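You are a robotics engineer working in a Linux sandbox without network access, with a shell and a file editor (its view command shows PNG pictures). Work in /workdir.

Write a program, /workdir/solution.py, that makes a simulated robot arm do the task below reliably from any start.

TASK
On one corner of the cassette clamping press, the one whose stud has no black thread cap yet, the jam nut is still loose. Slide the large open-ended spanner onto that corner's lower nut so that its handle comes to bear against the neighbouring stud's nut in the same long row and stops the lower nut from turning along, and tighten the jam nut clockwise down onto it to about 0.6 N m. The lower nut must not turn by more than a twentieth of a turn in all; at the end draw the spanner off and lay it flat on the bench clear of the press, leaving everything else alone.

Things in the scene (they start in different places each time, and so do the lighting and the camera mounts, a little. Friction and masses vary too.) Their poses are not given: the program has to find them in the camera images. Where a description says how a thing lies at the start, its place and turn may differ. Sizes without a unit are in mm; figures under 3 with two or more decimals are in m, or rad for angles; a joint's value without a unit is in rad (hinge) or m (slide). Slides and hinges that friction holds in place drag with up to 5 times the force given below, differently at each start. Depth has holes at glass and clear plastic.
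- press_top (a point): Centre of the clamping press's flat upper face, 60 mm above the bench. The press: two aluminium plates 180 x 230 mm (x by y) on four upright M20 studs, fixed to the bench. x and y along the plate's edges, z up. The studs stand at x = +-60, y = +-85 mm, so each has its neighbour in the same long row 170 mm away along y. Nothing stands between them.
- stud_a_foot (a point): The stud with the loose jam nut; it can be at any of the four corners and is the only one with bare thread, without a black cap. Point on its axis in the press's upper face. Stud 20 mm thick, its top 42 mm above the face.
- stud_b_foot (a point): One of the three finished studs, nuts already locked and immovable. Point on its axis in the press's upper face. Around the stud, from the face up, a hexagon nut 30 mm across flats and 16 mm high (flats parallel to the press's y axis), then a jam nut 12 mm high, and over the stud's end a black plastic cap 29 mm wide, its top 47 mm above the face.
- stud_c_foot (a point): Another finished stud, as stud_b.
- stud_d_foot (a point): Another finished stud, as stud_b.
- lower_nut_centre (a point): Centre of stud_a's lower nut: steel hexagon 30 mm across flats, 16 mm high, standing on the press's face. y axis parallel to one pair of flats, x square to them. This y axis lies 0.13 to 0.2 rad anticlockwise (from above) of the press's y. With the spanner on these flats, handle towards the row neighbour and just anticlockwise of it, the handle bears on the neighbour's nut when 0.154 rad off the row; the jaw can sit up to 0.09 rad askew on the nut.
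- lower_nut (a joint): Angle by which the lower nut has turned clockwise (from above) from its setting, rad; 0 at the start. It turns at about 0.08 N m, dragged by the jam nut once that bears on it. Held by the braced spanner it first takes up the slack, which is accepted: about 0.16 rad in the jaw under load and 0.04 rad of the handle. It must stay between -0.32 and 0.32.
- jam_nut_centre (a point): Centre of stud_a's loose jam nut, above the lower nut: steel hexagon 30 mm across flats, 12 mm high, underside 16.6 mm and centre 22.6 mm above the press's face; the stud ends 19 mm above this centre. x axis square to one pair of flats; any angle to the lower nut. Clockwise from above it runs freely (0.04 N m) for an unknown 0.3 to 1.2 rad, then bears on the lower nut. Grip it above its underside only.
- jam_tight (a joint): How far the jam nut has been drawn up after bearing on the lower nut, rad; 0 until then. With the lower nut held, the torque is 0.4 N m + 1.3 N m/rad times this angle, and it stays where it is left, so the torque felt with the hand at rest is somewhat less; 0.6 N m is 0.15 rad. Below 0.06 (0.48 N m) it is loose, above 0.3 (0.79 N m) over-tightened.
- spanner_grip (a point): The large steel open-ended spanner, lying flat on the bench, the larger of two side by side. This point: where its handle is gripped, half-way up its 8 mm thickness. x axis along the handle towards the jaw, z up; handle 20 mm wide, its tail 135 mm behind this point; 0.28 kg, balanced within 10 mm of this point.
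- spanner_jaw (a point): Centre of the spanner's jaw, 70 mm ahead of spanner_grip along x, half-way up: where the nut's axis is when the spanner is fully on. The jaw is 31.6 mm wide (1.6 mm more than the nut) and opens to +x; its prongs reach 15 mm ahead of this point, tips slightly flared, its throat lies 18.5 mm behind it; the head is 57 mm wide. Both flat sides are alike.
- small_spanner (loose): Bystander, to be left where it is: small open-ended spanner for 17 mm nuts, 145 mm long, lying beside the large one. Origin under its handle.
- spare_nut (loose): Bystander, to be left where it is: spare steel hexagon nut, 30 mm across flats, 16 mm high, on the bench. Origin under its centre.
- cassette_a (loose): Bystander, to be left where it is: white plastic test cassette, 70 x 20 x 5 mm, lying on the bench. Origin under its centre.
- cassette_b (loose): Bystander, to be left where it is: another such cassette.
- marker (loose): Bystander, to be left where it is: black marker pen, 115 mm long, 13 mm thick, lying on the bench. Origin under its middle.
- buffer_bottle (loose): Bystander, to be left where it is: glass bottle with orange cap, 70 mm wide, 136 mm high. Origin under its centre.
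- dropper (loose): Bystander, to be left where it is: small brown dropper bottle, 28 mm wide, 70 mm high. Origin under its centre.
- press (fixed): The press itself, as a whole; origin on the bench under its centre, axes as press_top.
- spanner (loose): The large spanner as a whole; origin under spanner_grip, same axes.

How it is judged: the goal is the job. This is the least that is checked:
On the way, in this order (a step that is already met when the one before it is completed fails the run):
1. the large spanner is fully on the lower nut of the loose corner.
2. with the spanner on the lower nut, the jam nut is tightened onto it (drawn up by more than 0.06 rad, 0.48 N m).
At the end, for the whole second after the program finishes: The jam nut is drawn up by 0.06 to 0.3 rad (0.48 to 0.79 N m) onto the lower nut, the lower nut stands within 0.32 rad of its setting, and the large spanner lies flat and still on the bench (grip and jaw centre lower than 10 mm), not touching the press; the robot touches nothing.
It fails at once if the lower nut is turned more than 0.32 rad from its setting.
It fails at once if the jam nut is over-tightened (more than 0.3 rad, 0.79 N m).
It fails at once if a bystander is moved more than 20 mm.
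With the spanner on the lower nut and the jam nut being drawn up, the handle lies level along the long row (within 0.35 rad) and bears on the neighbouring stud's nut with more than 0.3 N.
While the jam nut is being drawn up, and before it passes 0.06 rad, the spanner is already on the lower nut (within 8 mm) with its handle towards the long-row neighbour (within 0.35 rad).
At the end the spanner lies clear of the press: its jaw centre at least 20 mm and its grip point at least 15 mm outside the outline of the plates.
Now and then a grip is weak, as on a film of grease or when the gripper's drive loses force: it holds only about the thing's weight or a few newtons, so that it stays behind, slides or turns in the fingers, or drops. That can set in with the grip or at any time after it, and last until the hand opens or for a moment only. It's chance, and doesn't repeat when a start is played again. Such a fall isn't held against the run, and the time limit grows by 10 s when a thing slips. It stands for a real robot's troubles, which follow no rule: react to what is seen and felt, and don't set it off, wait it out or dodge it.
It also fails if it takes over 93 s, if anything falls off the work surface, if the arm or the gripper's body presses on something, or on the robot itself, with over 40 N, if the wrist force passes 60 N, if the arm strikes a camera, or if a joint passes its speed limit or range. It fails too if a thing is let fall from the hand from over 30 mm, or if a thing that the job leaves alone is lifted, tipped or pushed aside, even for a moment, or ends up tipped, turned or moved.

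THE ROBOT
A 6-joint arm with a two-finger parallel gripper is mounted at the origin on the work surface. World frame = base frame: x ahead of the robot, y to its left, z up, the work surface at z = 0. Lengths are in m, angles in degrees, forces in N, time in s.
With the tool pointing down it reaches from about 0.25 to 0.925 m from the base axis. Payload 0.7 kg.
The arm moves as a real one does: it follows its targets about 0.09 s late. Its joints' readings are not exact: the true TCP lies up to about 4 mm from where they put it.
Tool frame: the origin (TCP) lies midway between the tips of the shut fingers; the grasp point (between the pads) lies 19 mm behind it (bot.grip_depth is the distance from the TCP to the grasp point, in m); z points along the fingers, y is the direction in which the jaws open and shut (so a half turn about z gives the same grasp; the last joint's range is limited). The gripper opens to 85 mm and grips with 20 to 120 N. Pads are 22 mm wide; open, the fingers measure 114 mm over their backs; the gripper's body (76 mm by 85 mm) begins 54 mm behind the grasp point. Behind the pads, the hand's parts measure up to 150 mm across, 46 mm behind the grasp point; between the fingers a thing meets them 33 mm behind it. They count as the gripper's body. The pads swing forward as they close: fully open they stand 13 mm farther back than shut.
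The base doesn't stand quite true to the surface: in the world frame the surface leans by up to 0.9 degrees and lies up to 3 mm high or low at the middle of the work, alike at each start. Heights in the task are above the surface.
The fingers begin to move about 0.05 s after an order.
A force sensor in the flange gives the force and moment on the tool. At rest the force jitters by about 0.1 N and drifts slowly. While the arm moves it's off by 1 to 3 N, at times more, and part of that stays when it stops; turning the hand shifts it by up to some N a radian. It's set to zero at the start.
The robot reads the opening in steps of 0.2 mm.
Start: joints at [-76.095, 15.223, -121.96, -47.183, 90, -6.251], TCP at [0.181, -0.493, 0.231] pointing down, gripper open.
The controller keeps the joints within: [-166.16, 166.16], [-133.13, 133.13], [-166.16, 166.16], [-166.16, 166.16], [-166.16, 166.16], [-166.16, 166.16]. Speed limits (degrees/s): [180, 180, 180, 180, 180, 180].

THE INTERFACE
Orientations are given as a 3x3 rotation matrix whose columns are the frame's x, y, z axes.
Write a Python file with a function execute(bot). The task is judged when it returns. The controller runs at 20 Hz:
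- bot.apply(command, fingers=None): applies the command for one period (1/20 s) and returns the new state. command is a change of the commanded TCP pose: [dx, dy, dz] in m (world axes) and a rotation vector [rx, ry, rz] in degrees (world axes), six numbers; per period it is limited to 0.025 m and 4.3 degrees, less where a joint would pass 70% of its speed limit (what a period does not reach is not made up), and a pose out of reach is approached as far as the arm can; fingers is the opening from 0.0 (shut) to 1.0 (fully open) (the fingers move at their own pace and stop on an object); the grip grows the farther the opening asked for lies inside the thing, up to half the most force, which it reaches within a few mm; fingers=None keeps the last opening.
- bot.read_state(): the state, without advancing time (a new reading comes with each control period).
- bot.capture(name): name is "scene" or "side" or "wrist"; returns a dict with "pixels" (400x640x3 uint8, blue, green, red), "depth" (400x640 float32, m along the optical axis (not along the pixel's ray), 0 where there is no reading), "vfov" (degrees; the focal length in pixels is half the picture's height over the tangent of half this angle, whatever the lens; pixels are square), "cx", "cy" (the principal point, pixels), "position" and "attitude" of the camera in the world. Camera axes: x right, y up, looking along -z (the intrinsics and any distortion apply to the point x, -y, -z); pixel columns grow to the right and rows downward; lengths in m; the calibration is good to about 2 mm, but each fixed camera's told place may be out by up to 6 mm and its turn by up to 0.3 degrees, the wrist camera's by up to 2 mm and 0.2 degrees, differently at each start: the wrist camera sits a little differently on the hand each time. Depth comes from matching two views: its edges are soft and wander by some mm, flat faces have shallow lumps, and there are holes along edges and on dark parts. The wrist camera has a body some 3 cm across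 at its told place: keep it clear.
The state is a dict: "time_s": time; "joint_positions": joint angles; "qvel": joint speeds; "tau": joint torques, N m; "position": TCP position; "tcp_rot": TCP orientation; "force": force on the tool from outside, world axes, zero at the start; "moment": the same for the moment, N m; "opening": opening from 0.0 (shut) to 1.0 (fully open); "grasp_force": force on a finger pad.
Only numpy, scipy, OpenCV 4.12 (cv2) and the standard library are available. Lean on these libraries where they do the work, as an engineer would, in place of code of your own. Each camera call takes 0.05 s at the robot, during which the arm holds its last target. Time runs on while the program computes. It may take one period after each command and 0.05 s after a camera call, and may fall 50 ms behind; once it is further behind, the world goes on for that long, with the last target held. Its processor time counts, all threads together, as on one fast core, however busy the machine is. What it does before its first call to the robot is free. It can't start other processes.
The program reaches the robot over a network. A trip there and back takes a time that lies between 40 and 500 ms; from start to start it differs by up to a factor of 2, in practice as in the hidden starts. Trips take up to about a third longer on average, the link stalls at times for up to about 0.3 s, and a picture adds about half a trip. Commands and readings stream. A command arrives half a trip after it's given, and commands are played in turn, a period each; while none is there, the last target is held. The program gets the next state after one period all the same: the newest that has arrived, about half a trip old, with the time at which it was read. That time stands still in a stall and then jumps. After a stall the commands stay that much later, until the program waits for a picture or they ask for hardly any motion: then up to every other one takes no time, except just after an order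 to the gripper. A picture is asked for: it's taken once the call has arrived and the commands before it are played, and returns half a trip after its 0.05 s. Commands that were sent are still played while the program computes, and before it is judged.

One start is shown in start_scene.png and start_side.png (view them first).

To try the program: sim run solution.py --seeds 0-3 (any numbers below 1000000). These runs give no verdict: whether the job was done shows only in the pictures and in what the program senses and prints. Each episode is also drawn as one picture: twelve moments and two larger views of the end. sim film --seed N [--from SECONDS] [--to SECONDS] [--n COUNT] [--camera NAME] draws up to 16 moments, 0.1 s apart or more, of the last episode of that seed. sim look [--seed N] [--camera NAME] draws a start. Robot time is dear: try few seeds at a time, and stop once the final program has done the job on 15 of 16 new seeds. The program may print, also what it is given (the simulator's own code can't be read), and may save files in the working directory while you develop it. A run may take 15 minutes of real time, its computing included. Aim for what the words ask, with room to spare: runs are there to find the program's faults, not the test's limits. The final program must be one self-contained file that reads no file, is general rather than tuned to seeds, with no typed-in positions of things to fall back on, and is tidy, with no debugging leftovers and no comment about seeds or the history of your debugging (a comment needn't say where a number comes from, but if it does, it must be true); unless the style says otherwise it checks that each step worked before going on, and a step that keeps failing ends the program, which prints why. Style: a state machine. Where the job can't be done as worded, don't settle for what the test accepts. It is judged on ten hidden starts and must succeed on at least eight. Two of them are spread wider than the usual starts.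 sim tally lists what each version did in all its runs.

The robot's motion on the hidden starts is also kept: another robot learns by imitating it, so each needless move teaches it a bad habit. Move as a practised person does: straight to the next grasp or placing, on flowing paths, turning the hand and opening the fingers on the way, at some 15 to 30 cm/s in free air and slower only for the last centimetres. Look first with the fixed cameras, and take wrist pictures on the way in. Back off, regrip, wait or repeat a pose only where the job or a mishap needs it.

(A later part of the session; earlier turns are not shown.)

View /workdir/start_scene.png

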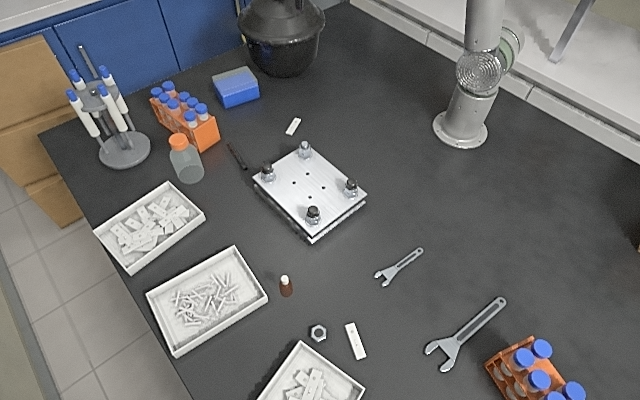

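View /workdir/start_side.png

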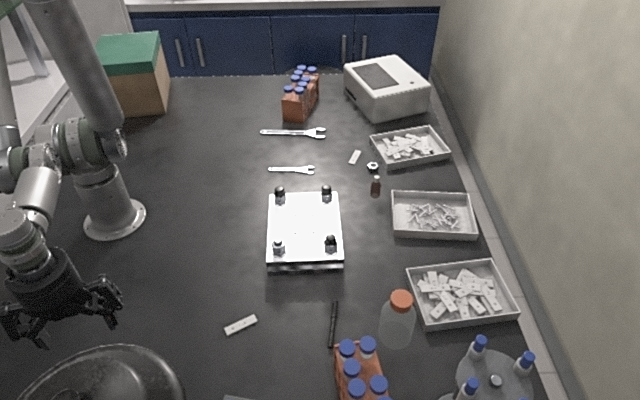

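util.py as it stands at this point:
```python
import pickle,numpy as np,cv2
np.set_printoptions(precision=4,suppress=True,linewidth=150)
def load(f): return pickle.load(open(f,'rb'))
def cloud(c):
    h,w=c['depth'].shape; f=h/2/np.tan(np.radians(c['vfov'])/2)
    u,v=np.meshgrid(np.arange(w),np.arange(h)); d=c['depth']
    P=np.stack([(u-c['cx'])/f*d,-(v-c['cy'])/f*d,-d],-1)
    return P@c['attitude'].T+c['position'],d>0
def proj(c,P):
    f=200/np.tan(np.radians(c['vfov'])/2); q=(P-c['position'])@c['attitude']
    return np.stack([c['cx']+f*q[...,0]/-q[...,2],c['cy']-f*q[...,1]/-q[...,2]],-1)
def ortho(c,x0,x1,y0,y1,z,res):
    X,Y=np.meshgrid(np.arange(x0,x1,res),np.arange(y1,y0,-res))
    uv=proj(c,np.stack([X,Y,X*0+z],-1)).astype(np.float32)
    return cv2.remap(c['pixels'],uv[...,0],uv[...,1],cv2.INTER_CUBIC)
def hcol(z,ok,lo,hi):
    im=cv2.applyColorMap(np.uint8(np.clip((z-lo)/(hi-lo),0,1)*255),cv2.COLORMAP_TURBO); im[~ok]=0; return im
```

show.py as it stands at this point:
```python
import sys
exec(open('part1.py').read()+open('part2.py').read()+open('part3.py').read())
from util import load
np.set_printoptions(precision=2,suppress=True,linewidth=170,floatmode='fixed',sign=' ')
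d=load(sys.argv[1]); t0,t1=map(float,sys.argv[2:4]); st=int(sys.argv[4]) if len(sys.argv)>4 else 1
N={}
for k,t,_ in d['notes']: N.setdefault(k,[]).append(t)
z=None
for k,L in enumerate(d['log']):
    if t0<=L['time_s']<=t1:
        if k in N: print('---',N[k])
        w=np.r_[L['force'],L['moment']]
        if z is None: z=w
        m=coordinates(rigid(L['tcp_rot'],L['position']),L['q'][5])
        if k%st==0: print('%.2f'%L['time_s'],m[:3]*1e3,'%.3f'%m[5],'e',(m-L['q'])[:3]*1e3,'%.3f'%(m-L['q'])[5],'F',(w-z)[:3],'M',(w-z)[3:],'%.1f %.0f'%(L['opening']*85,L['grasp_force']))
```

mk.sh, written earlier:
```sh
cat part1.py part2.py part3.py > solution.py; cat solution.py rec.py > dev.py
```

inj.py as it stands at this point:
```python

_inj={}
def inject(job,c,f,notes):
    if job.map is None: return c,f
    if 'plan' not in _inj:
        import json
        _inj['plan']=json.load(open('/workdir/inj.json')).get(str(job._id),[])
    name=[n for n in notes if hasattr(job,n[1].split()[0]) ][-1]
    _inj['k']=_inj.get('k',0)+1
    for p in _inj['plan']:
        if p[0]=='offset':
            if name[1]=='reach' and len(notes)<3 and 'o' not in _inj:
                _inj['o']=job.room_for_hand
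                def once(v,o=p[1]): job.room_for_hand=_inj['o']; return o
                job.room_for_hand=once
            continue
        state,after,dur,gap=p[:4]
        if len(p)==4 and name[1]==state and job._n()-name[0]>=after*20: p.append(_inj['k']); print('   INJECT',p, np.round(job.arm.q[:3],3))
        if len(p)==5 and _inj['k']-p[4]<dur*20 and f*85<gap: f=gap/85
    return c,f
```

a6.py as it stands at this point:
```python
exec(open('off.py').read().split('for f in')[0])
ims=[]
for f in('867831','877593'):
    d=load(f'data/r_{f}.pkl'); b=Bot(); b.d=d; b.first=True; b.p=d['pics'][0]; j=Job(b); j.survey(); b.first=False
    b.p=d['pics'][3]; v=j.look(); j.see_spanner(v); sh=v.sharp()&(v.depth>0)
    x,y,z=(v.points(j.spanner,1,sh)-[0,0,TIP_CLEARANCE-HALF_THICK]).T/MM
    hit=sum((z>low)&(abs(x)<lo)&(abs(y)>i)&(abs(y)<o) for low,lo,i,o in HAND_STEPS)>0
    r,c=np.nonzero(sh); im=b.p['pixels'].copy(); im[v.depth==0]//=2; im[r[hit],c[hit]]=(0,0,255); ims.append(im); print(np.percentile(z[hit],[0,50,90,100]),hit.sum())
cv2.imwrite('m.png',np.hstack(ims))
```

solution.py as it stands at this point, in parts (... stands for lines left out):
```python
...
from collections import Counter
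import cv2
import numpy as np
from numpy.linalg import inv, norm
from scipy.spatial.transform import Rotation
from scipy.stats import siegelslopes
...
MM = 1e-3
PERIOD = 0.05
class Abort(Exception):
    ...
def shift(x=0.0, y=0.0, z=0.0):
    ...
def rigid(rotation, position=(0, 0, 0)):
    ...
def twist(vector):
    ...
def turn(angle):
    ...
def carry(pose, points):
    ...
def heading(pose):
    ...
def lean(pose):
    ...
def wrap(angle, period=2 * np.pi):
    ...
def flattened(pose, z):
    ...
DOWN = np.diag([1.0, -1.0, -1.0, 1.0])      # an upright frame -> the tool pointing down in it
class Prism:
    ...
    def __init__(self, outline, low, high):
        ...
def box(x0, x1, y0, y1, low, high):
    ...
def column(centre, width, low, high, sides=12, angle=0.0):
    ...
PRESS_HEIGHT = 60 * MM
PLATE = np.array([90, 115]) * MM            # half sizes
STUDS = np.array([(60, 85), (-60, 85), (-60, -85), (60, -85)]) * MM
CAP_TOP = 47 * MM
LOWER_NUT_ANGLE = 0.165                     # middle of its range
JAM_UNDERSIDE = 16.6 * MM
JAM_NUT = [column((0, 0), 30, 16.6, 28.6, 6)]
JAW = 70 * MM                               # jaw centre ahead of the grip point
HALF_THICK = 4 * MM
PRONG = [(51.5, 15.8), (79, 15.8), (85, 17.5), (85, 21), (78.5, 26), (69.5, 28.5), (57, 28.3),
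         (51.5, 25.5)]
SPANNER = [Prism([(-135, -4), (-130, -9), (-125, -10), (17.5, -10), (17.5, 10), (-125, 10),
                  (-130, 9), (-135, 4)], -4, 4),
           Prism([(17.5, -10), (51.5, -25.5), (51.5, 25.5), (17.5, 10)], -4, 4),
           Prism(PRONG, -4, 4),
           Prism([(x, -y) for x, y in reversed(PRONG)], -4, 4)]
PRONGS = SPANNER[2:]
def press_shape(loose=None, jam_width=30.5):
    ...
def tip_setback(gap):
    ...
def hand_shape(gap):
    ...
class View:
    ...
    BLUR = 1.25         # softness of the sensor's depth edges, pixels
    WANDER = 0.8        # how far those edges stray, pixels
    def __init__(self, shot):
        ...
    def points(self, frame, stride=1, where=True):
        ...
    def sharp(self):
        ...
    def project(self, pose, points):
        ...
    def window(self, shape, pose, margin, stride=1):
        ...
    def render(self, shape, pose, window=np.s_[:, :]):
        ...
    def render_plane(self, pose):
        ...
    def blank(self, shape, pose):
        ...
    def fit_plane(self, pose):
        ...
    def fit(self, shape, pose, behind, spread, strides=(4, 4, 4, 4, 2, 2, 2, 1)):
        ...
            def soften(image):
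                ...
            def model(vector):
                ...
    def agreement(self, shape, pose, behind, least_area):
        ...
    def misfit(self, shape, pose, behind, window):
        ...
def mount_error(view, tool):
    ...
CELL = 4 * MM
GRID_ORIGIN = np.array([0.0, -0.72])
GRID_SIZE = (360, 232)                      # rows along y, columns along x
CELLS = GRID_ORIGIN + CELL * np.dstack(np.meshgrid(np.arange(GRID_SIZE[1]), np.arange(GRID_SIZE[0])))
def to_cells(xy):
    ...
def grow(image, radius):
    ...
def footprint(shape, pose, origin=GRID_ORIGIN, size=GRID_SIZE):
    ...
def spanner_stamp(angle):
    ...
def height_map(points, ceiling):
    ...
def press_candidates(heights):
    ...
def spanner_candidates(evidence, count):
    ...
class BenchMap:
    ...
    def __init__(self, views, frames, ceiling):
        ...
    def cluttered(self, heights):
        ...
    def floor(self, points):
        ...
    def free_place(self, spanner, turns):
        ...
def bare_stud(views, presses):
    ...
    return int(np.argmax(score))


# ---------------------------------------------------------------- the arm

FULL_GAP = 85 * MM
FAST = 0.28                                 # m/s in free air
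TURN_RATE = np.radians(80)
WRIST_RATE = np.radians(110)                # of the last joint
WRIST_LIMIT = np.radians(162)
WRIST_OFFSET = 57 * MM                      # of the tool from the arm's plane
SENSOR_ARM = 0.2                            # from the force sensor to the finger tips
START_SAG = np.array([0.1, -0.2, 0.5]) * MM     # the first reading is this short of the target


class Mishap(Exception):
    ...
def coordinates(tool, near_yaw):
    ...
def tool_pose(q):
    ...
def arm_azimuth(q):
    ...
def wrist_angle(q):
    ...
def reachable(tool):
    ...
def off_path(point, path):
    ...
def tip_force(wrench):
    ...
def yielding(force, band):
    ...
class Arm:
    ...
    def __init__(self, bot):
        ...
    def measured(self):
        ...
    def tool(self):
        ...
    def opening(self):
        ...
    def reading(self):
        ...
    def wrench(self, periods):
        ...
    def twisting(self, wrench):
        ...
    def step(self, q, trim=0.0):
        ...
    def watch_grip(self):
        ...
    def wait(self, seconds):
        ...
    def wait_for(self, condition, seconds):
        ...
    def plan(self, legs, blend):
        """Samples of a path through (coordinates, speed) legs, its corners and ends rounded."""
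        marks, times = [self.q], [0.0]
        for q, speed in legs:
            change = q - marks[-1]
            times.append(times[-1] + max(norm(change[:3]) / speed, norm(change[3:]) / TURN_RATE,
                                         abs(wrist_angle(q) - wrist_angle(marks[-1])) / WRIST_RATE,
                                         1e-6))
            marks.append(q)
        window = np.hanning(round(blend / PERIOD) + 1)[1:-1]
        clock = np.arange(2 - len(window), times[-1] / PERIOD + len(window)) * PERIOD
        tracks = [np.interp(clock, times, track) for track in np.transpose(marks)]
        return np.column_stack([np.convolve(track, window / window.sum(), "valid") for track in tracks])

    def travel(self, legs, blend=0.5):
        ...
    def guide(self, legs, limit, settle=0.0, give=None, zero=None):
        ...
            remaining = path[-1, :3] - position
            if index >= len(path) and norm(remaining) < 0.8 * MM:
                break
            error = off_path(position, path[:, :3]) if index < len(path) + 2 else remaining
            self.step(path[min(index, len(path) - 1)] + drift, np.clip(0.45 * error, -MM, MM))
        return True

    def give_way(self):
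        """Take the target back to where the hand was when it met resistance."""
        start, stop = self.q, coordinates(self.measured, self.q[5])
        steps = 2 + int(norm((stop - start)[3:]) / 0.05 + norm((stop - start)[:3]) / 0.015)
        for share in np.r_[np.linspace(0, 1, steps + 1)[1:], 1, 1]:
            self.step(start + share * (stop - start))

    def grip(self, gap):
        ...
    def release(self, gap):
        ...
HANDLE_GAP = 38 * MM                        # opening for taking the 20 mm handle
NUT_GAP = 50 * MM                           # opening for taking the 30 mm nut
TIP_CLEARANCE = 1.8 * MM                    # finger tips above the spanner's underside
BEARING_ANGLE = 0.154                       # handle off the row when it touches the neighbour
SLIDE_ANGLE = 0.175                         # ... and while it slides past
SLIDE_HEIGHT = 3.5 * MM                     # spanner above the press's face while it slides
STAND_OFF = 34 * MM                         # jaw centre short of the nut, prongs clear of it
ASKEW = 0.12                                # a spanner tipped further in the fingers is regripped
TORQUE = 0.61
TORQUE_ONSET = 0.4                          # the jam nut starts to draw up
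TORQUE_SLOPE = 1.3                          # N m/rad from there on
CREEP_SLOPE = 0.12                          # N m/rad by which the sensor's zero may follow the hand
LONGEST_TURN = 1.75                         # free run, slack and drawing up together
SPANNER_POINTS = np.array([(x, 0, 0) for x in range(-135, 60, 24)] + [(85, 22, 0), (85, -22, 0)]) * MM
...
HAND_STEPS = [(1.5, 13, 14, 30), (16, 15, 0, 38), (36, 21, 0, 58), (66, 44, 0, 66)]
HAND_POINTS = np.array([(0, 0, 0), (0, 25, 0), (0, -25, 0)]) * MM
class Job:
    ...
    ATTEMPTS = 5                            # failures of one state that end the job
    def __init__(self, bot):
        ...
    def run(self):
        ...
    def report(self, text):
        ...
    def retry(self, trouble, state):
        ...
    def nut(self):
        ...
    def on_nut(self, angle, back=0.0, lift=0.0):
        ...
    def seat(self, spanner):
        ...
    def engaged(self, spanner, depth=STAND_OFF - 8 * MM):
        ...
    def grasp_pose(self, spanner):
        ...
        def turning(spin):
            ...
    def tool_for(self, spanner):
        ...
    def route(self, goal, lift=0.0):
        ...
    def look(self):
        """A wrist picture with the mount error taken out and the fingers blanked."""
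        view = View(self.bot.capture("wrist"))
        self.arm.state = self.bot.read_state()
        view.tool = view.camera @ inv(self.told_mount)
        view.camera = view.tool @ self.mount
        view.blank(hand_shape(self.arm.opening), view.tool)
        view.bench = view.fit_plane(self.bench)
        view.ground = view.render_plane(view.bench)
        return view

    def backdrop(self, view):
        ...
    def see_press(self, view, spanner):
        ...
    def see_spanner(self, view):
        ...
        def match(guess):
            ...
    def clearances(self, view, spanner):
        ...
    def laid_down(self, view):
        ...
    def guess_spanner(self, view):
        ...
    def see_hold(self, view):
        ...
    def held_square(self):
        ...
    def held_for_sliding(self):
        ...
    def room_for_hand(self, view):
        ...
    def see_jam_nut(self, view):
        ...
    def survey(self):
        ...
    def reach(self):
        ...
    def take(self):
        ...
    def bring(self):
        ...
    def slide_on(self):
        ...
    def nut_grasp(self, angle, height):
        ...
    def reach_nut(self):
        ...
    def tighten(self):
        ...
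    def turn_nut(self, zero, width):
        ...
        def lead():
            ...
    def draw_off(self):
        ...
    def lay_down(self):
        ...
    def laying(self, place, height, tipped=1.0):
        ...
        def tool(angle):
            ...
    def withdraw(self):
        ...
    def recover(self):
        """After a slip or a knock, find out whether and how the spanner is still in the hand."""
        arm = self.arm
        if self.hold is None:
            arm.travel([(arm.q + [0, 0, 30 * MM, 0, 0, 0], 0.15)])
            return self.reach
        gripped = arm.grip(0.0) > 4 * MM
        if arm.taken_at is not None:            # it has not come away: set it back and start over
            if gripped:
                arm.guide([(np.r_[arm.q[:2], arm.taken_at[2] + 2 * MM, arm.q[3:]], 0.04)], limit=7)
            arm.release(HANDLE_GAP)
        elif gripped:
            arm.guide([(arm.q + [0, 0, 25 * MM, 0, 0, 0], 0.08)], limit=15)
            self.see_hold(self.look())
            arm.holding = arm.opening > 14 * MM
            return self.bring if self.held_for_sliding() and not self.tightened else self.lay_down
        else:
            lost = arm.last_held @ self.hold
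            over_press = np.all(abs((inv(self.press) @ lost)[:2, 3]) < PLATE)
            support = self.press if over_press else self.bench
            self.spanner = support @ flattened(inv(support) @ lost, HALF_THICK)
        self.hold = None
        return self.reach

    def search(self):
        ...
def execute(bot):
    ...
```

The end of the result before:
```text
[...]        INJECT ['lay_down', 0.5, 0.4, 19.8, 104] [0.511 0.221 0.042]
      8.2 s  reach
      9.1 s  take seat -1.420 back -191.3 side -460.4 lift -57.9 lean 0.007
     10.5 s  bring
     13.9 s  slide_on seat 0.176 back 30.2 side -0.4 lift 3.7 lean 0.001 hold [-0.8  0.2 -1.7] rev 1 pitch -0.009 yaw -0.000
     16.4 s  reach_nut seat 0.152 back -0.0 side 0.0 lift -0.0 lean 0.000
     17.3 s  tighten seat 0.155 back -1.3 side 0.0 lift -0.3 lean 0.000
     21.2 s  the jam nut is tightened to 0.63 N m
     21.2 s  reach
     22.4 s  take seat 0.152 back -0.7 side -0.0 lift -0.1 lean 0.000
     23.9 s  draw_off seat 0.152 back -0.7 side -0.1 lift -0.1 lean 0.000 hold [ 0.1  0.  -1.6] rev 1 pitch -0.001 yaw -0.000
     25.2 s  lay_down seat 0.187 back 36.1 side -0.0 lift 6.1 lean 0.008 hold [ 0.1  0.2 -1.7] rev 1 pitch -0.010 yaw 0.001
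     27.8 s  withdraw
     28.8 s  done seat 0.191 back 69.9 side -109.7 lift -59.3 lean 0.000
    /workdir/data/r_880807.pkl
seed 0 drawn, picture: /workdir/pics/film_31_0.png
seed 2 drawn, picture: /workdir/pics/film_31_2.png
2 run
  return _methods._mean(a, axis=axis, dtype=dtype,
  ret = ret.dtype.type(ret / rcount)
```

```bash
cd /workdir; python3 - <<'E'
def rep(a,b):
    global s
    assert s.count(a)==1,(s.count(a),a); s=s.replace(a,b)
s=open('part3.py').read()
rep("""            self.spanner = support @ flattened(inv(support) @ lost, HALF_THICK)
""","""            self.spanner = support @ flattened(inv(support) @ lost, HALF_THICK)
            arm.release(HANDLE_GAP)
            self.see_spanner(self.look())
""")
open('part3.py','w').write(s)
s=open('inj.py').read()
rep("job.room_for_hand=_inj['o']; return o","job.room_for_hand=_inj['o']; job.spanner=job.spanner@twist([0,0,abs(o)*.009,0,o,0]); return 0.")
open('inj.py','w').write(s)
E
sh mk.sh
cat > inj.json <<'E'
{"861361":[["offset",-0.3]],"880807":[["offset",0.5]]}
E
sim run devinj.py --seeds 0,2
```

```text
seed 0: ran (38.34 s, 1.63 s of it while the program computed)
  peaks (forces smoothed over 0.04 s; joint_speed as a share of its limit): {'wrist_N': 30.99, 'joint_speed': 0.69}
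  printed:
      0.0 s  survey
      0.0 s  reach
      4.5 s  take seat 2.331 back -320.1 side 457.8 lift -40.6 lean 0.300
      6.4 s  bring
      8.8 s  the spanner has shifted in the fingers
      8.8 s  lay_down seat 0.192 back 38.1 side -7.7 lift 57.2 lean 0.288 hold [-1.7 -0.2  2.8] rev 0 pitch 0.237 yaw 0.000
     12.6 s  reach
     13.5 s  take seat 0.189 back 101.9 side -235.5 lift -59.2 lean 0.001
     15.4 s  bring
     19.1 s  slide_on seat 0.172 back 29.9 side 0.8 lift 4.9 lean 0.024 hold [ 1.  -0.1  0.1] rev 0 pitch -0.036 yaw -0.004
     21.8 s  reach_nut seat 0.152 back -0.0 side 0.0 lift 0.0 lean 0.000
     22.8 s  tighten seat 0.158 back 0.0 side 0.2 lift -0.5 lean 0.000
     28.5 s  the jam nut is tightened to 0.62 N m
     28.5 s  reach
     29.3 s  take seat 0.152 back 0.1 side -0.2 lift -0.2 lean 0.000
     31.4 s  draw_off seat 0.152 back 0.1 side -0.2 lift -0.2 lean 0.000 hold [0.3 0.  0.7] rev 0 pitch -0.024 yaw -0.003
     32.7 s  lay_down seat 0.185 back 37.1 side -2.4 lift 6.5 lean 0.012 hold [ 0.5 -0.1  0.8] rev 0 pitch -0.038 yaw -0.003
     35.9 s  withdraw
     36.9 s  done seat 0.186 back 97.9 side -234.6 lift -59.6 lean 0.001
    /workdir/data/r_861361.pkl
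seed 2: stopped at 10.20 s: the force at the wrist passed 60 N (10.2 s, 0.43 s of it while the program computed)
  peaks (forces smoothed over 0.04 s; joint_speed as a share of its limit): {'wrist_N': 61.16, 'joint_speed': 0.7}
  printed:
      0.0 s  survey
      0.0 s  reach
      4.0 s  take seat -1.414 back -35.3 side -362.2 lift -86.7 lean 0.499
      6.3 s  the fingers did not close on the handle
      6.3 s  reach
      7.4 s  take seat -1.416 back -44.9 side -362.1 lift -57.7 lean 0.006
      9.3 s  bring
      9.9 s  the hand ran into something
      9.9 s  recover
    /workdir/data/r_880807.pkl
seed 0 drawn, picture: /workdir/pics/film_33_0.png
seed 2 drawn, picture: /workdir/pics/film_33_2.png
2 run
```

```bash
cd /workdir; python3 - <<'E'
def rep(a,b):
    global s
    assert s.count(a)==1,(s.count(a),a); s=s.replace(a,b)
def between(a,b,new):
    global s
    i=s.index(a); j=s.index(b,i); s=s[:i]+new+s[j:]
s=open('part3.py').read()
rep("TURN_RATE = np.radians(80)\n","TURN_RATE = np.radians(78)\nTILT_RATE = np.radians(25)                  # tilting about the TCP swings the whole arm\n")
between("            times.append(times[-1] + max(","            marks.append","""            durations = (norm(change[:3]) / speed + norm(change[3:5]) / TILT_RATE,
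                         norm(change[3:]) / TURN_RATE,
                         abs(wrist_angle(q) - wrist_angle(marks[-1])) / WRIST_RATE)
            times.append(times[-1] + max(*durations, 1e-6))
""")
rep("    def give_way(self):",'''    def capture(self):
        """A wrist picture; the stop also serves to notice commands that were not reached."""
        def astray():
            error = coordinates(self.measured, self.q[5]) - self.q
            return norm(error[:3]) > 3.5 * MM or norm(error[3:]) > 0.012

        shot = self.bot.capture("wrist")
        self.state = self.bot.read_state()
        if not self.wait_for(lambda: not astray(), 1.0):
            self.q = coordinates(self.measured, self.q[5])
        return shot

    def give_way(self):''')
rep('''        view = View(self.bot.capture("wrist"))
        self.arm.state = self.bot.read_state()
''','''        view = View(self.arm.capture())
''')
rep("""        steps = 2 + int(norm((stop - start)[3:]) / 0.05 + norm((stop - start)[:3]) / 0.015)
""","""        change = stop - start
        steps = 2 + int(norm(change[:3]) / 0.012 + norm(change[3:5]) / 0.025 + abs(change[5]) / 0.06)
""")
rep("start + share * (stop - start))","start + share * change)")
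open('part3.py','w').write(s)
E
sh mk.sh
cat > inj.json <<'E'
{"880807":[["offset",0.45]]}
E
sim run devinj.py --seeds 2; sim run dev.py --seeds 10-15
```

```text
seed 2: ran (35.01 s, 1.39 s of it while the program computed)
  peaks (forces smoothed over 0.04 s; joint_speed as a share of its limit): {'wrist_N': 12.65, 'joint_speed': 0.65}
  printed:
      0.0 s  survey
      0.0 s  reach
      4.0 s  take seat -1.413 back -36.8 side -362.1 lift -84.1 lean 0.449
      6.5 s  bring
      9.3 s  the spanner has shifted in the fingers
      9.3 s  lay_down seat 0.203 back 47.8 side -2.8 lift 95.7 lean 0.471 hold [-2.3  0.1  1. ] rev 1 pitch -0.462 yaw -0.000
     13.6 s  reach
     14.4 s  take seat 0.206 back 81.5 side -108.1 lift -58.9 lean 0.001
     15.9 s  bring
     18.5 s  slide_on seat 0.176 back 30.2 side -0.3 lift 4.1 lean 0.001 hold [ 0.3  0.2 -2.3] rev 1 pitch -0.007 yaw 0.001
     21.0 s  reach_nut seat 0.152 back -0.0 side 0.0 lift 0.0 lean 0.000
     21.9 s  tighten seat 0.152 back -1.3 side -0.3 lift -0.3 lean 0.000
     25.9 s  the jam nut is tightened to 0.60 N m
     25.9 s  reach
     27.2 s  take seat 0.151 back -0.6 side -0.1 lift -0.1 lean 0.000
     28.7 s  draw_off seat 0.151 back -0.6 side -0.3 lift -0.1 lean 0.000 hold [ 0.1  0.  -1.7] rev 1 pitch -0.001 yaw -0.000
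     30.0 s  lay_down seat 0.187 back 36.2 side -0.3 lift 5.7 lean 0.007 hold [ 0.1  0.3 -1.7] rev 1 pitch -0.009 yaw 0.002
     32.6 s  withdraw
     33.6 s  done seat 0.190 back 69.6 side -109.8 lift -59.3 lean 0.000
    /workdir/data/r_880807.pkl
seed 2 drawn, picture: /workdir/pics/film_34_2.png
1 run
seed 10: ran (26.93 s, 1.31 s of it while the program computed)
  peaks (forces smoothed over 0.04 s; joint_speed as a share of its limit): {'wrist_N': 15.62, 'joint_speed': 0.67}
  printed:
      0.0 s  survey
      0.0 s  reach
      4.2 s  take seat 2.076 back -167.6 side 386.6 lift -64.4 lean 0.005
      5.8 s  bring
      9.4 s  slide_on seat 0.175 back 30.0 side -0.5 lift 3.3 lean 0.002 hold [-0.2  0.1 -2.4] rev 0 pitch -0.006 yaw 0.001
     12.2 s  reach_nut seat 0.152 back -0.0 side -0.0 lift -0.0 lean 0.000
     13.1 s  tighten seat 0.158 back -1.0 side 0.4 lift -0.7 lean 0.000
     17.8 s  the jam nut is tightened to 0.68 N m
     17.8 s  reach
     18.6 s  take seat 0.155 back -0.6 side 0.1 lift -0.2 lean 0.000
     20.0 s  draw_off seat 0.155 back -0.6 side 0.2 lift -0.2 lean 0.000 hold [ 0.   0.  -1.8] rev 0 pitch 0.002 yaw 0.000
     21.3 s  lay_down seat 0.192 back 36.0 side -0.4 lift 6.2 lean 0.010 hold [ 0.   0.2 -2.1] rev 0 pitch -0.006 yaw -0.002
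     24.6 s  withdraw
     25.6 s  done seat 0.192 back 64.4 side -238.3 lift -59.6 lean 0.001
    /workdir/data/r_864673.pkl
seed 11: ran (26.71 s, 1.34 s of it while the program computed)
  peaks (forces smoothed over 0.04 s; joint_speed as a share of its limit): {'wrist_N': 19.3, 'joint_speed': 0.56}
  printed:
      0.0 s  survey
      0.0 s  reach
      4.4 s  take seat 0.962 back 214.0 side 258.0 lift -58.5 lean 0.001
      5.9 s  bring
      9.1 s  slide_on seat 0.176 back 30.6 side -0.3 lift 3.8 lean 0.001 hold [ 0.2  0.2 -1.9] rev 0 pitch -0.007 yaw 0.002
     11.6 s  reach_nut seat 0.152 back -0.0 side -0.0 lift -0.0 lean 0.000
     12.6 s  tighten seat 0.150 back -0.8 side -0.4 lift -0.6 lean 0.000
     17.2 s  the jam nut is tightened to 0.59 N m
     17.2 s  reach
     18.5 s  take seat 0.154 back -0.9 side 0.1 lift -0.3 lean 0.000
     20.2 s  draw_off seat 0.154 back -0.9 side 0.4 lift -0.3 lean 0.000 hold [-0.1  0.  -1.8] rev 0 pitch 0.002 yaw 0.001
     21.6 s  lay_down seat 0.186 back 35.8 side 0.1 lift 6.2 lean 0.010 hold [-0.1 -0.  -2. ] rev 0 pitch -0.007 yaw 0.003
     24.3 s  withdraw
     25.3 s  done seat 0.186 back 51.0 side -118.1 lift -60.3 lean 0.000
    /workdir/data/r_856243.pkl
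seed 12: ran (26.88 s, 1.31 s of it while the program computed)
  peaks (forces smoothed over 0.04 s; joint_speed as a share of its limit): {'wrist_N': 15.53, 'joint_speed': 0.57}
  printed:
      0.0 s  survey
      0.0 s  reach
      4.5 s  take seat 0.834 back -336.3 side -144.4 lift -54.3 lean 0.006
      6.0 s  bring
      9.6 s  slide_on seat 0.175 back 30.2 side -0.2 lift 4.3 lean 0.001 hold [-0.4  0.3 -2.1] rev 0 pitch -0.007 yaw -0.002
     12.3 s  reach_nut seat 0.152 back -0.0 side -0.0 lift -0.0 lean 0.000
     13.3 s  tighten seat 0.150 back -0.5 side -0.3 lift -0.6 lean 0.000
     17.4 s  the jam nut is tightened to 0.64 N m
     17.4 s  reach
     18.3 s  take seat 0.152 back -0.4 side 0.0 lift -0.2 lean 0.000
     19.8 s  draw_off seat 0.152 back -0.4 side 0.1 lift -0.2 lean 0.000 hold [ 0.6  0.  -2. ] rev 0 pitch 0.001 yaw -0.001
     21.2 s  lay_down seat 0.184 back 36.3 side -0.5 lift 5.5 lean 0.010 hold [ 0.5 -0.1 -2.1] rev 0 pitch -0.007 yaw 0.002
     24.5 s  withdraw
     25.5 s  done seat 0.185 back -34.5 side 262.0 lift -59.6 lean 0.001
    /workdir/data/r_867909.pkl
seed 13: ran (27.82 s, 1.23 s of it while the program computed)
  peaks (forces smoothed over 0.04 s; joint_speed as a share of its limit): {'wrist_N': 12.28, 'joint_speed': 0.58}
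  printed:
      0.0 s  survey
      0.0 s  reach
      4.5 s  take seat -2.342 back 136.8 side 177.2 lift -58.3 lean 0.005
      6.0 s  bring
      9.9 s  slide_on seat 0.175 back 30.1 side -0.2 lift 4.0 lean 0.002 hold [-0.1 -0.2 -1.8] rev 0 pitch -0.007 yaw 0.002
     12.6 s  reach_nut seat 0.152 back -0.0 side 0.0 lift 0.0 lean 0.000
     13.6 s  tighten seat 0.163 back -0.7 side 0.0 lift -0.7 lean 0.000
     18.2 s  the jam nut is tightened to 0.62 N m
     18.2 s  reach
     19.5 s  take seat 0.152 back -0.6 side -0.2 lift -0.3 lean 0.000
     20.9 s  draw_off seat 0.152 back -0.6 side -0.3 lift -0.3 lean 0.000 hold [ 0.6  0.  -1.7] rev 0 pitch 0.000 yaw -0.001
     22.5 s  lay_down seat 0.184 back 35.5 side -0.7 lift 5.5 lean 0.011 hold [ 0.4 -0.1 -1.9] rev 0 pitch -0.007 yaw 0.001
     25.4 s  withdraw
     26.4 s  done seat 0.185 back 35.7 side 157.0 lift -59.0 lean 0.001
    /workdir/data/r_885630.pkl
seed 14: ran (28.1 s, 1.12 s of it while the program computed)
  peaks (forces smoothed over 0.04 s; joint_speed as a share of its limit): {'wrist_N': 13.74, 'joint_speed': 0.42}
  printed:
      0.0 s  survey
      0.0 s  reach
      4.5 s  take seat 2.210 back 125.7 side -227.1 lift -60.8 lean 0.003
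      6.2 s  bring
      9.7 s  slide_on seat 0.175 back 30.1 side -0.2 lift 4.1 lean 0.001 hold [-0.4  0.1 -2.1] rev 1 pitch -0.008 yaw -0.000
     12.4 s  reach_nut seat 0.152 back 0.0 side -0.0 lift -0.0 lean 0.000
     13.4 s  tighten seat 0.156 back -0.5 side -0.4 lift -0.3 lean 0.000
     18.8 s  the jam nut is tightened to 0.59 N m
     18.8 s  reach
     19.6 s  take seat 0.154 back 0.1 side -0.0 lift -0.3 lean 0.000
     21.2 s  draw_off seat 0.154 back 0.1 side -0.0 lift -0.3 lean 0.000 hold [-0.   0.  -2.2] rev 1 pitch -0.001 yaw 0.001
     22.5 s  lay_down seat 0.187 back 36.3 side 0.7 lift 5.3 lean 0.004 hold [-0.  -0.1 -2.1] rev 1 pitch -0.007 yaw -0.001
     25.7 s  withdraw
     26.7 s  done seat 0.190 back 7.1 side 260.0 lift -59.6 lean 0.001
    /workdir/data/r_880338.pkl
seed 15: ran (28.37 s, 1.15 s of it while the program computed)
  peaks (forces smoothed over 0.04 s; joint_speed as a share of its limit): {'wrist_N': 15.48, 'joint_speed': 0.69}
  printed:
      0.0 s  survey
      0.0 s  reach
      4.3 s  take seat 2.336 back -352.2 side 285.9 lift -59.8 lean 0.007
      5.8 s  bring
      9.5 s  slide_on seat 0.176 back 30.0 side -0.1 lift 3.9 lean 0.002 hold [-0.1  0.2 -1.6] rev 0 pitch -0.008 yaw 0.002
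     12.2 s  reach_nut seat 0.152 back -0.0 side 0.0 lift -0.0 lean 0.000
     13.2 s  tighten seat 0.160 back -1.0 side 0.3 lift -0.6 lean 0.000
     17.4 s  the jam nut is tightened to 0.62 N m
     17.4 s  reach
     18.3 s  take seat 0.153 back -0.4 side -0.4 lift -0.2 lean 0.000
     19.8 s  draw_off seat 0.153 back -0.4 side -0.1 lift -0.2 lean 0.000 hold [-0.1  0.  -1.8] rev 0 pitch 0.002 yaw 0.000
     21.1 s  lay_down seat 0.188 back 36.0 side -0.6 lift 5.5 lean 0.009 hold [ 0.1  0.2 -1.7] rev 0 pitch -0.007 yaw -0.000
     25.0 s  withdraw
     27.0 s  done seat 0.193 back 95.0 side -228.5 lift -59.8 lean 0.001
    /workdir/data/r_863600.pkl
seed 10 drawn, picture: /workdir/pics/film_40_10.png
seed 11 drawn, picture: /workdir/pics/film_40_11.png
seed 12 drawn, picture: /workdir/pics/film_40_12.png
seed 13 drawn, picture: /workdir/pics/film_40_13.png
seed 14 drawn, picture: /workdir/pics/film_40_14.png
seed 15 drawn, picture: /workdir/pics/film_40_15.png
6 run
```

```bash
cd /workdir; cat > a7.py <<'E'
import sys
exec(open('solution.py').read())
from util import load
np.set_printoptions(precision=2,suppress=True,linewidth=170)
plot=np.full((1000,1700,3),255,np.uint8)
for n,f in enumerate(sys.argv[1:]):
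    d=load(f'data/r_{f}.pkl'); L=d['log']; V=np.array([l['qvel'] for l in L]); out=[]
    for (k0,t,_),(k1,_,_) in zip(d['notes'],d['notes'][1:]):
        if k1>k0 and abs(V[k0:k1]).max()>85: i,j=np.unravel_index(abs(V[k0:k1]).argmax(),(k1-k0,6)); out.append('%s J%d %.0f@%.1f'%(t,j+1,V[k0+i,j],L[k0+i]['time_s']))
    print(f,out)
    k1=[x[0] for x in d['notes'] if 'tightened' in x[1]][0]; k0=[x[0] for x in d['notes'] if x[1]=='tighten'][-1]
    S=L[k0:k1]; tq=np.array([-l['moment']@l['tcp_rot'][:,2] for l in S]); tq-=tq[-3:].mean(); yaw=np.unwrap([heading(l['tcp_rot']) for l in S]); gr=np.array([l['grasp_force']>40 for l in S]); g0=np.argmax(gr)
    pts=np.c_[1650+(yaw[-1]-yaw)*1000,850-tq*1000][g0-6:]; c=[(255,0,0),(0,150,0),(0,0,255),(0,0,0),(200,0,200),(0,160,200),(150,150,0),(120,120,120)][n%8]; cv2.polylines(plot,[np.int32(pts)],False,c,1,cv2.LINE_AA); cv2.putText(plot,f,(60,30+25*n),0,.7,c,2)
for t in np.arange(-.1,.9,.1): cv2.line(plot,(0,int(850-t*1000)),(1700,int(850-t*1000)),(200,200,200)); cv2.putText(plot,'%.1f'%t,(0,int(850-t*1000)),0,.5,(0,0,0))
for a in range(50,1700,100): cv2.line(plot,(a,0),(a,1000),(220,220,220))
cv2.imwrite('m.png',plot)
E
python3 a7.py 864673 856243 867909 885630 880338 863600 895050 880807;  python3 show.py data/r_864673.pkl 14.0 17.9 2
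```

View /workdir/m.png

```text
864673 ['lay_down J4 -120@22.9', 'withdraw J4 85@25.2']
856243 ['lay_down J4 -101@22.7']
867909 ['lay_down J4 -103@22.9']
885630 ['bring J6 -102@7.3', 'reach J6 -88@18.9', 'lay_down J4 -103@23.8']
880338 []
863600 ['lay_down J4 -123@22.6', 'withdraw J4 89@25.6']
895050 ['bring J6 -102@6.7', 'reach J6 101@8.6', 'bring J6 -99@12.6', 'reach J6 -87@24.4']
880807 ['bring J4 117@16.5', 'lay_down J4 -101@31.0']
14.01 [ 575.69 -165.95   99.48] -0.704 e [ 2.97 -1.51  8.39] -0.100 F [ 0.00  0.00  0.00] M [ 0.00  0.00  0.00] 50.0 0
14.11 [ 575.52 -165.70   96.51] -0.580 e [ 2.80 -1.33  8.89] -0.072 F [ 0.73 -1.01  1.99] M [ 0.03  0.01  0.02] 50.0 0
14.21 [ 575.54 -165.58   92.86] -0.503 e [ 2.78 -1.30  9.74] -0.026 F [ 1.12 -1.41  0.77] M [ 0.02  0.03  0.03] 50.0 0
14.31 [ 575.39 -165.39   88.05] -0.480 e [ 2.60 -1.18  8.87] -0.004 F [ 0.46  1.08  2.37] M [-0.01 -0.00 -0.01] 50.0 0
14.41 [ 573.93 -164.66   82.34] -0.476 e [ 1.12 -0.47  4.65] -0.000 F [-0.63 -0.70  0.78] M [ 0.03 -0.01  0.03] 50.0 0
14.51 [ 572.90 -164.16   79.35] -0.476 e [ 0.10  0.03  1.75] 0.000 F [ 0.85 -0.81  1.04] M [ 0.01  0.03  0.04] 50.0 0
14.61 [ 572.64 -164.34   78.52] -0.476 e [-0.16 -0.16  0.92] 0.000 F [ 1.15 -0.89  0.85] M [ 0.02 -0.00  0.01] 50.0 0
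14.71 [ 572.44 -164.39   77.62] -0.477 e [-0.36 -0.21  0.03] -0.000 F [ 0.96 -0.44  0.81] M [ 0.00 -0.01  0.00] 50.0 0
14.81 [ 572.36 -164.33   77.27] -0.477 e [-0.45 -0.15 -0.33] -0.000 F [ 0.81 -0.13  0.62] M [-0.00 -0.01  0.00] 43.0 0
14.91 [ 572.54 -164.18   77.42] -0.477 e [-0.26  0.00 -0.18] -0.000 F [-1.03  2.15 10.27] M [ 0.34  0.54 -0.02] 28.4 47
15.01 [ 572.58 -164.22   77.46] -0.477 e [-0.23 -0.03 -0.13] -0.000 F [-4.04  2.79 11.97] M [ 0.55  0.93 -0.02] 28.2 64
15.11 [ 572.57 -164.21   77.47] -0.477 e [-0.21 -0.03 -0.32] 0.007 F [-3.95  2.62 11.85] M [ 0.56  0.93 -0.01] 28.2 64
15.21 [ 572.58 -164.21   77.47] -0.492 e [-0.17 -0.03 -0.72] 0.029 F [-4.30  2.54 11.87] M [ 0.55  0.94  0.07] 28.2 64
15.31 [ 572.58 -164.21   77.48] -0.537 e [-0.12 -0.02 -1.11] 0.047 F [-4.40  2.44 11.34] M [ 0.59  0.93  0.09] 28.2 64
15.41 [ 572.58 -164.20   77.47] -0.598 e [-0.08 -0.02 -1.50] 0.051 F [-2.94  3.24 12.25] M [ 0.64  0.86  0.09] 28.2 64
15.51 [ 572.59 -164.19   77.48] -0.663 e [-0.05 -0.01 -1.92] 0.051 F [-3.24  3.33 12.05] M [ 0.67  0.85  0.08] 28.2 64
15.61 [ 572.60 -164.19   77.48] -0.728 e [-0.03 -0.00 -2.35] 0.051 F [-2.79  2.26 11.69] M [ 0.71  0.76  0.09] 28.2 64
15.71 [ 572.52 -164.15   77.54] -0.793 e [-0.10  0.03 -2.67] 0.051 F [-0.83  1.95  9.47] M [ 0.52  0.14  0.06] 28.2 64
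15.81 [ 572.46 -164.11   77.60] -0.858 e [-0.17  0.07 -2.98] 0.051 F [ 3.40  0.86  4.25] M [ 0.35 -0.50  0.05] 28.2 64
15.91 [ 572.42 -164.07   77.64] -0.923 e [-0.21  0.11 -3.07] 0.051 F [ 5.28 -0.14  3.57] M [ 0.18 -0.90  0.05] 28.2 63
16.01 [ 572.42 -164.07   77.64] -0.987 e [-0.21  0.12 -3.07] 0.052 F [ 6.10  0.55  3.92] M [ 0.14 -1.02  0.38] 28.2 63
16.11 [ 572.43 -164.06   77.64] -1.052 e [-0.26  0.12 -3.07] 0.052 F [ 6.73  0.01  2.44] M [ 0.16 -1.12  0.31] 28.2 63
16.21 [ 572.44 -164.06   77.64] -1.102 e [-0.33  0.12 -3.06] 0.026 F [ 7.53  0.99  2.88] M [ 0.17 -1.18  0.29] 28.2 63
16.31 [ 572.44 -164.06   77.65] -1.131 e [-0.44  0.13 -3.06] 0.022 F [ 6.27  1.98  2.10] M [ 0.16 -1.23  0.30] 28.2 63
16.41 [ 572.43 -164.05   77.64] -1.157 e [-0.57  0.13 -3.07] 0.022 F [ 7.23  1.55  2.65] M [ 0.13 -1.34  0.36] 28.2 63
16.51 [ 572.45 -164.05   77.63] -1.182 e [-0.71  0.13 -3.08] 0.022 F [ 6.63  2.08  2.72] M [ 0.18 -1.22  0.38] 28.2 63
16.61 [ 572.48 -164.07   77.62] -1.207 e [-0.83  0.12 -3.09] 0.022 F [ 5.59  2.32  4.56] M [ 0.27 -1.02  0.44] 28.2 63
16.71 [ 572.50 -164.07   77.61] -1.232 e [-0.90  0.11 -3.10] 0.021 F [ 4.62  2.91  5.63] M [ 0.30 -0.98  0.44] 28.2 63
16.81 [ 572.46 -164.05   77.70] -1.258 e [-1.01  0.13 -3.01] 0.021 F [ 7.66  2.21  0.37] M [ 0.18 -1.40  0.47] 28.2 63
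16.91 [ 572.48 -164.05   77.69] -1.283 e [-1.10  0.13 -3.01] 0.021 F [ 7.49  1.66  0.53] M [ 0.20 -1.35  0.50] 28.2 63
17.01 [ 572.50 -164.06   77.69] -1.308 e [-1.25  0.12 -3.02] 0.021 F [ 6.58  2.26  0.01] M [ 0.25 -1.25  0.53] 28.2 63
17.11 [ 572.52 -164.07   77.68] -1.333 e [-1.37  0.12 -3.03] 0.021 F [ 5.98  2.60  0.39] M [ 0.30 -1.15  0.57] 28.2 63
17.21 [ 572.55 -164.07   77.67] -1.358 e [-1.47  0.11 -3.04] 0.020 F [ 5.14  4.18  1.25] M [ 0.32 -1.04  0.57] 28.2 63
17.31 [ 572.57 -164.08   77.66] -1.384 e [-1.53  0.10 -3.05] 0.020 F [ 3.91  3.17  1.18] M [ 0.39 -0.90  0.61] 28.2 63
17.41 [ 572.53 -164.06   77.76] -1.408 e [-1.61  0.12 -2.95] 0.008 F [ 7.58  2.02 -3.47] M [ 0.25 -1.36  0.63] 28.2 62
17.51 [ 572.54 -164.06   77.76] -1.415 e [-1.60  0.12 -2.95] 0.001 F [ 7.43  2.44 -4.92] M [ 0.25 -1.38  0.63] 28.2 62
17.61 [ 572.13 -164.26   77.65] -1.418 e [-2.01 -0.08 -3.06] -0.002 F [ 0.06  1.13 -0.12] M [ 0.00  0.01 -0.05] 35.2 0
17.71 [ 572.35 -164.37   78.42] -1.418 e [-1.79 -0.19 -2.29] -0.002 F [ 0.76  0.74  0.69] M [-0.01 -0.03 -0.03] 49.3 0
17.81 [ 572.58 -164.53   79.19] -1.418 e [-1.56 -0.35 -1.52] -0.002 F [ 1.05  0.97  0.42] M [-0.04 -0.02 -0.04] 50.0 0
--- ['the jam nut is tightened to 0.68 N m', 'reach']
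```

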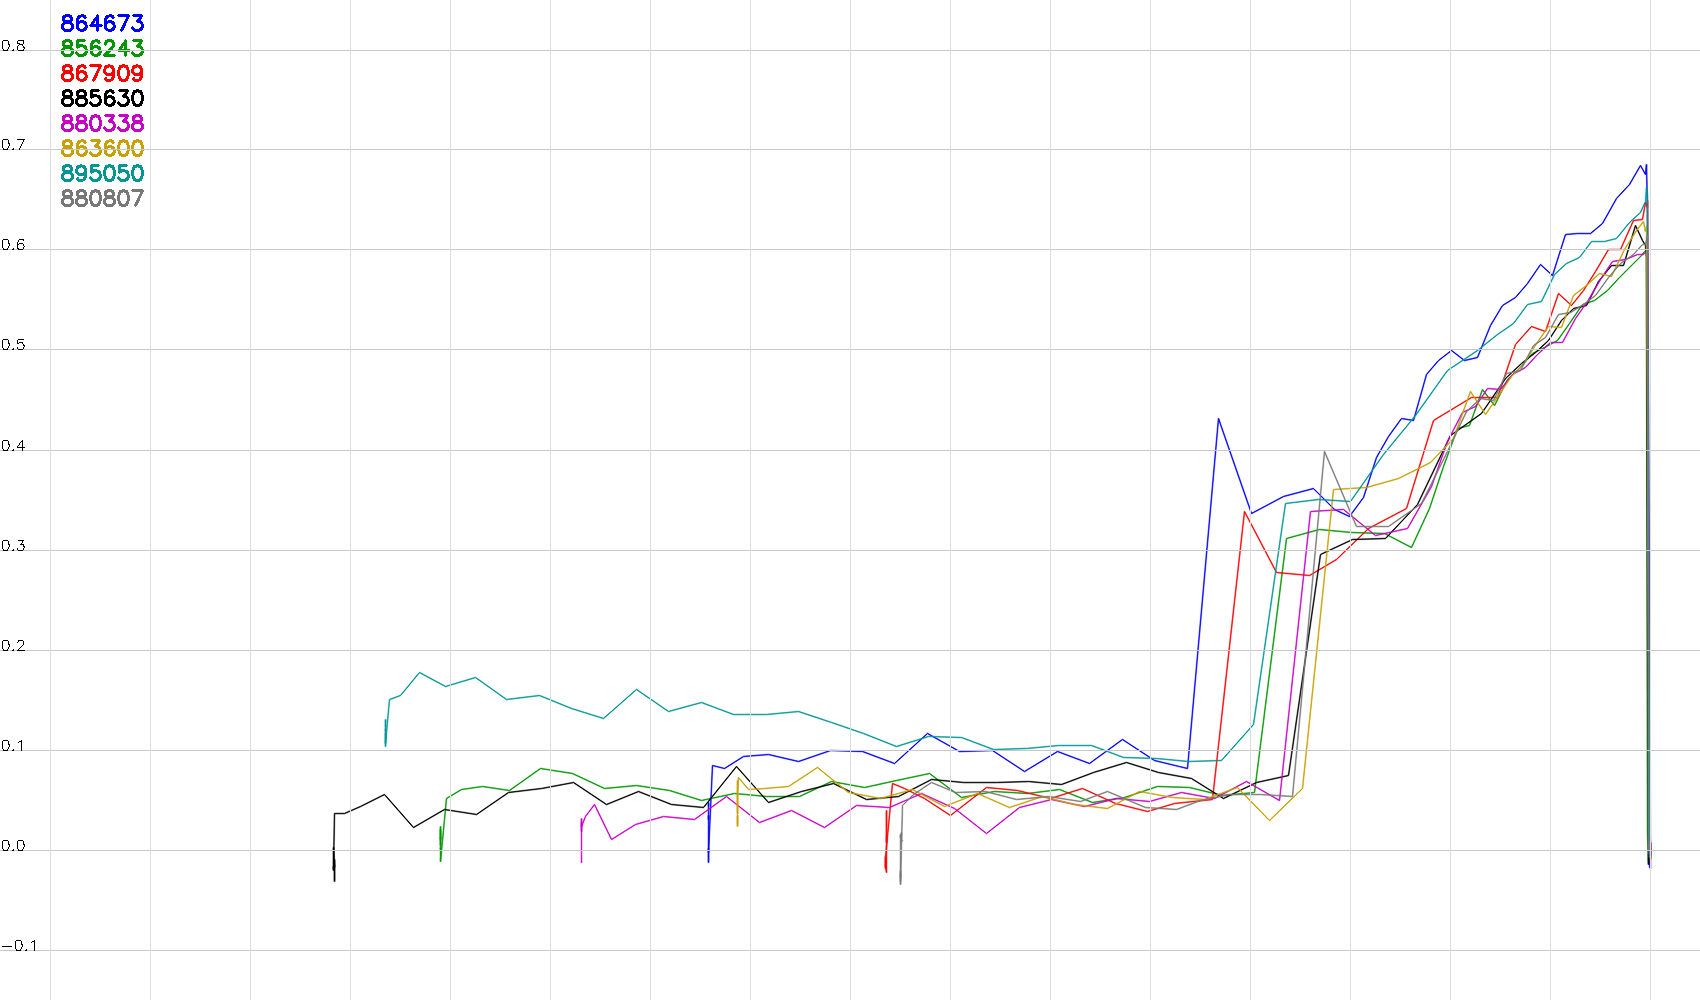

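```bash
cd /workdir; python3 - <<'E'
import glob
from util import *
P=[];J=[]
for f in glob.glob('data/r_*.pkl'):
    for l in load(f)['log']:
        if l['tcp_rot'][2,2]<-.9995: P.append(l['position']);J.append(l['joint_positions'])
P=np.array(P);J=np.array(J); r=np.hypot(P[:,0],P[:,1]); z=P[:,2]
F=lambda r,z:np.stack([r**i*z**j for i in range(6) for j in range(4) if i+j<6],-1)
W=np.linalg.lstsq(F(r,z),J[:,1:4],rcond=None)[0]; print(r.min(),(F(r,z)@W-J[:,1:4]).std(0))
for R in(.33,.36,.4,.45,.5,.6):
  for Z in(.02,.07,.13):
    g=lambda a,b:(F(np.array(R+a),np.array(Z+b))-F(np.array(R),np.array(Z)))@W*1000
    print(R,Z,g(.001,0).round(),g(0,.001).round(),np.hypot(g(.001,0),g(0,.001)).max().round(),(F(np.array(R),np.array(Z))@W).round())
E
```

```text
0.3201907673646183 [0.2914 0.2361 0.7996]
0.33 0.02 [-304.  206.  501.] [-341.  -22.  322.] 596.0 [  62. -165. -137.]
0.33 0.07 [-175.  195.  353.] [-394.   37.  430.] 556.0 [  44. -164. -118.]
0.33 0.13 [ -7. 163. 147.] [-371.   96.  470.] 493.0 [  20. -160.  -91.]
0.36 0.02 [-194.  190.  382.] [-284.  -22.  260.] 462.0 [  55. -159. -124.]
0.36 0.07 [-102.  184.  282.] [-322.   28.  346.] 446.0 [  39. -159. -109.]
0.36 0.13 [ 20. 162. 137.] [-303.   79.  383.] 407.0 [  20. -155.  -87.]
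0.4 0.02 [-97. 176. 273.] [-235.  -19.  212.] 346.0 [  49. -152. -111.]
0.4 0.07 [-39. 175. 216.] [-255.   21.  273.] 348.0 [  37. -152.  -99.]
0.4 0.13 [ 40. 162. 125.] [-240.   64.  305.] 330.0 [  22. -149.  -81.]
0.45 0.02 [-30. 168. 197.] [-200.  -14.  184.] 269.0 [  46. -143.  -99.]
0.45 0.07 [  4. 169. 167.] [-204.   17.  219.] 275.0 [  36. -143.  -89.]
0.45 0.13 [ 52. 162. 113.] [-191.   53.  246.] 270.0 [  24. -141.  -75.]
0.5 0.02 [  2. 167. 163.] [-177.  -10.  169.] 235.0 [  45. -135.  -91.]
0.5 0.07 [ 26. 168. 142.] [-172.   15.  186.] 234.0 [  37. -135.  -82.]
0.5 0.13 [ 59. 162. 102.] [-159.   45.  205.] 229.0 [  27. -133.  -70.]
0.6 0.02 [ 36. 176. 140.] [-134.   -3.  141.] 198.0 [  47. -118.  -76.]
0.6 0.07 [ 54. 177. 127.] [-131.   11.  141.] 190.0 [  41. -117.  -68.]
0.6 0.13 [ 72. 174. 104.] [-111.   32.  139.] 177.0 [  33. -116.  -60.]
```

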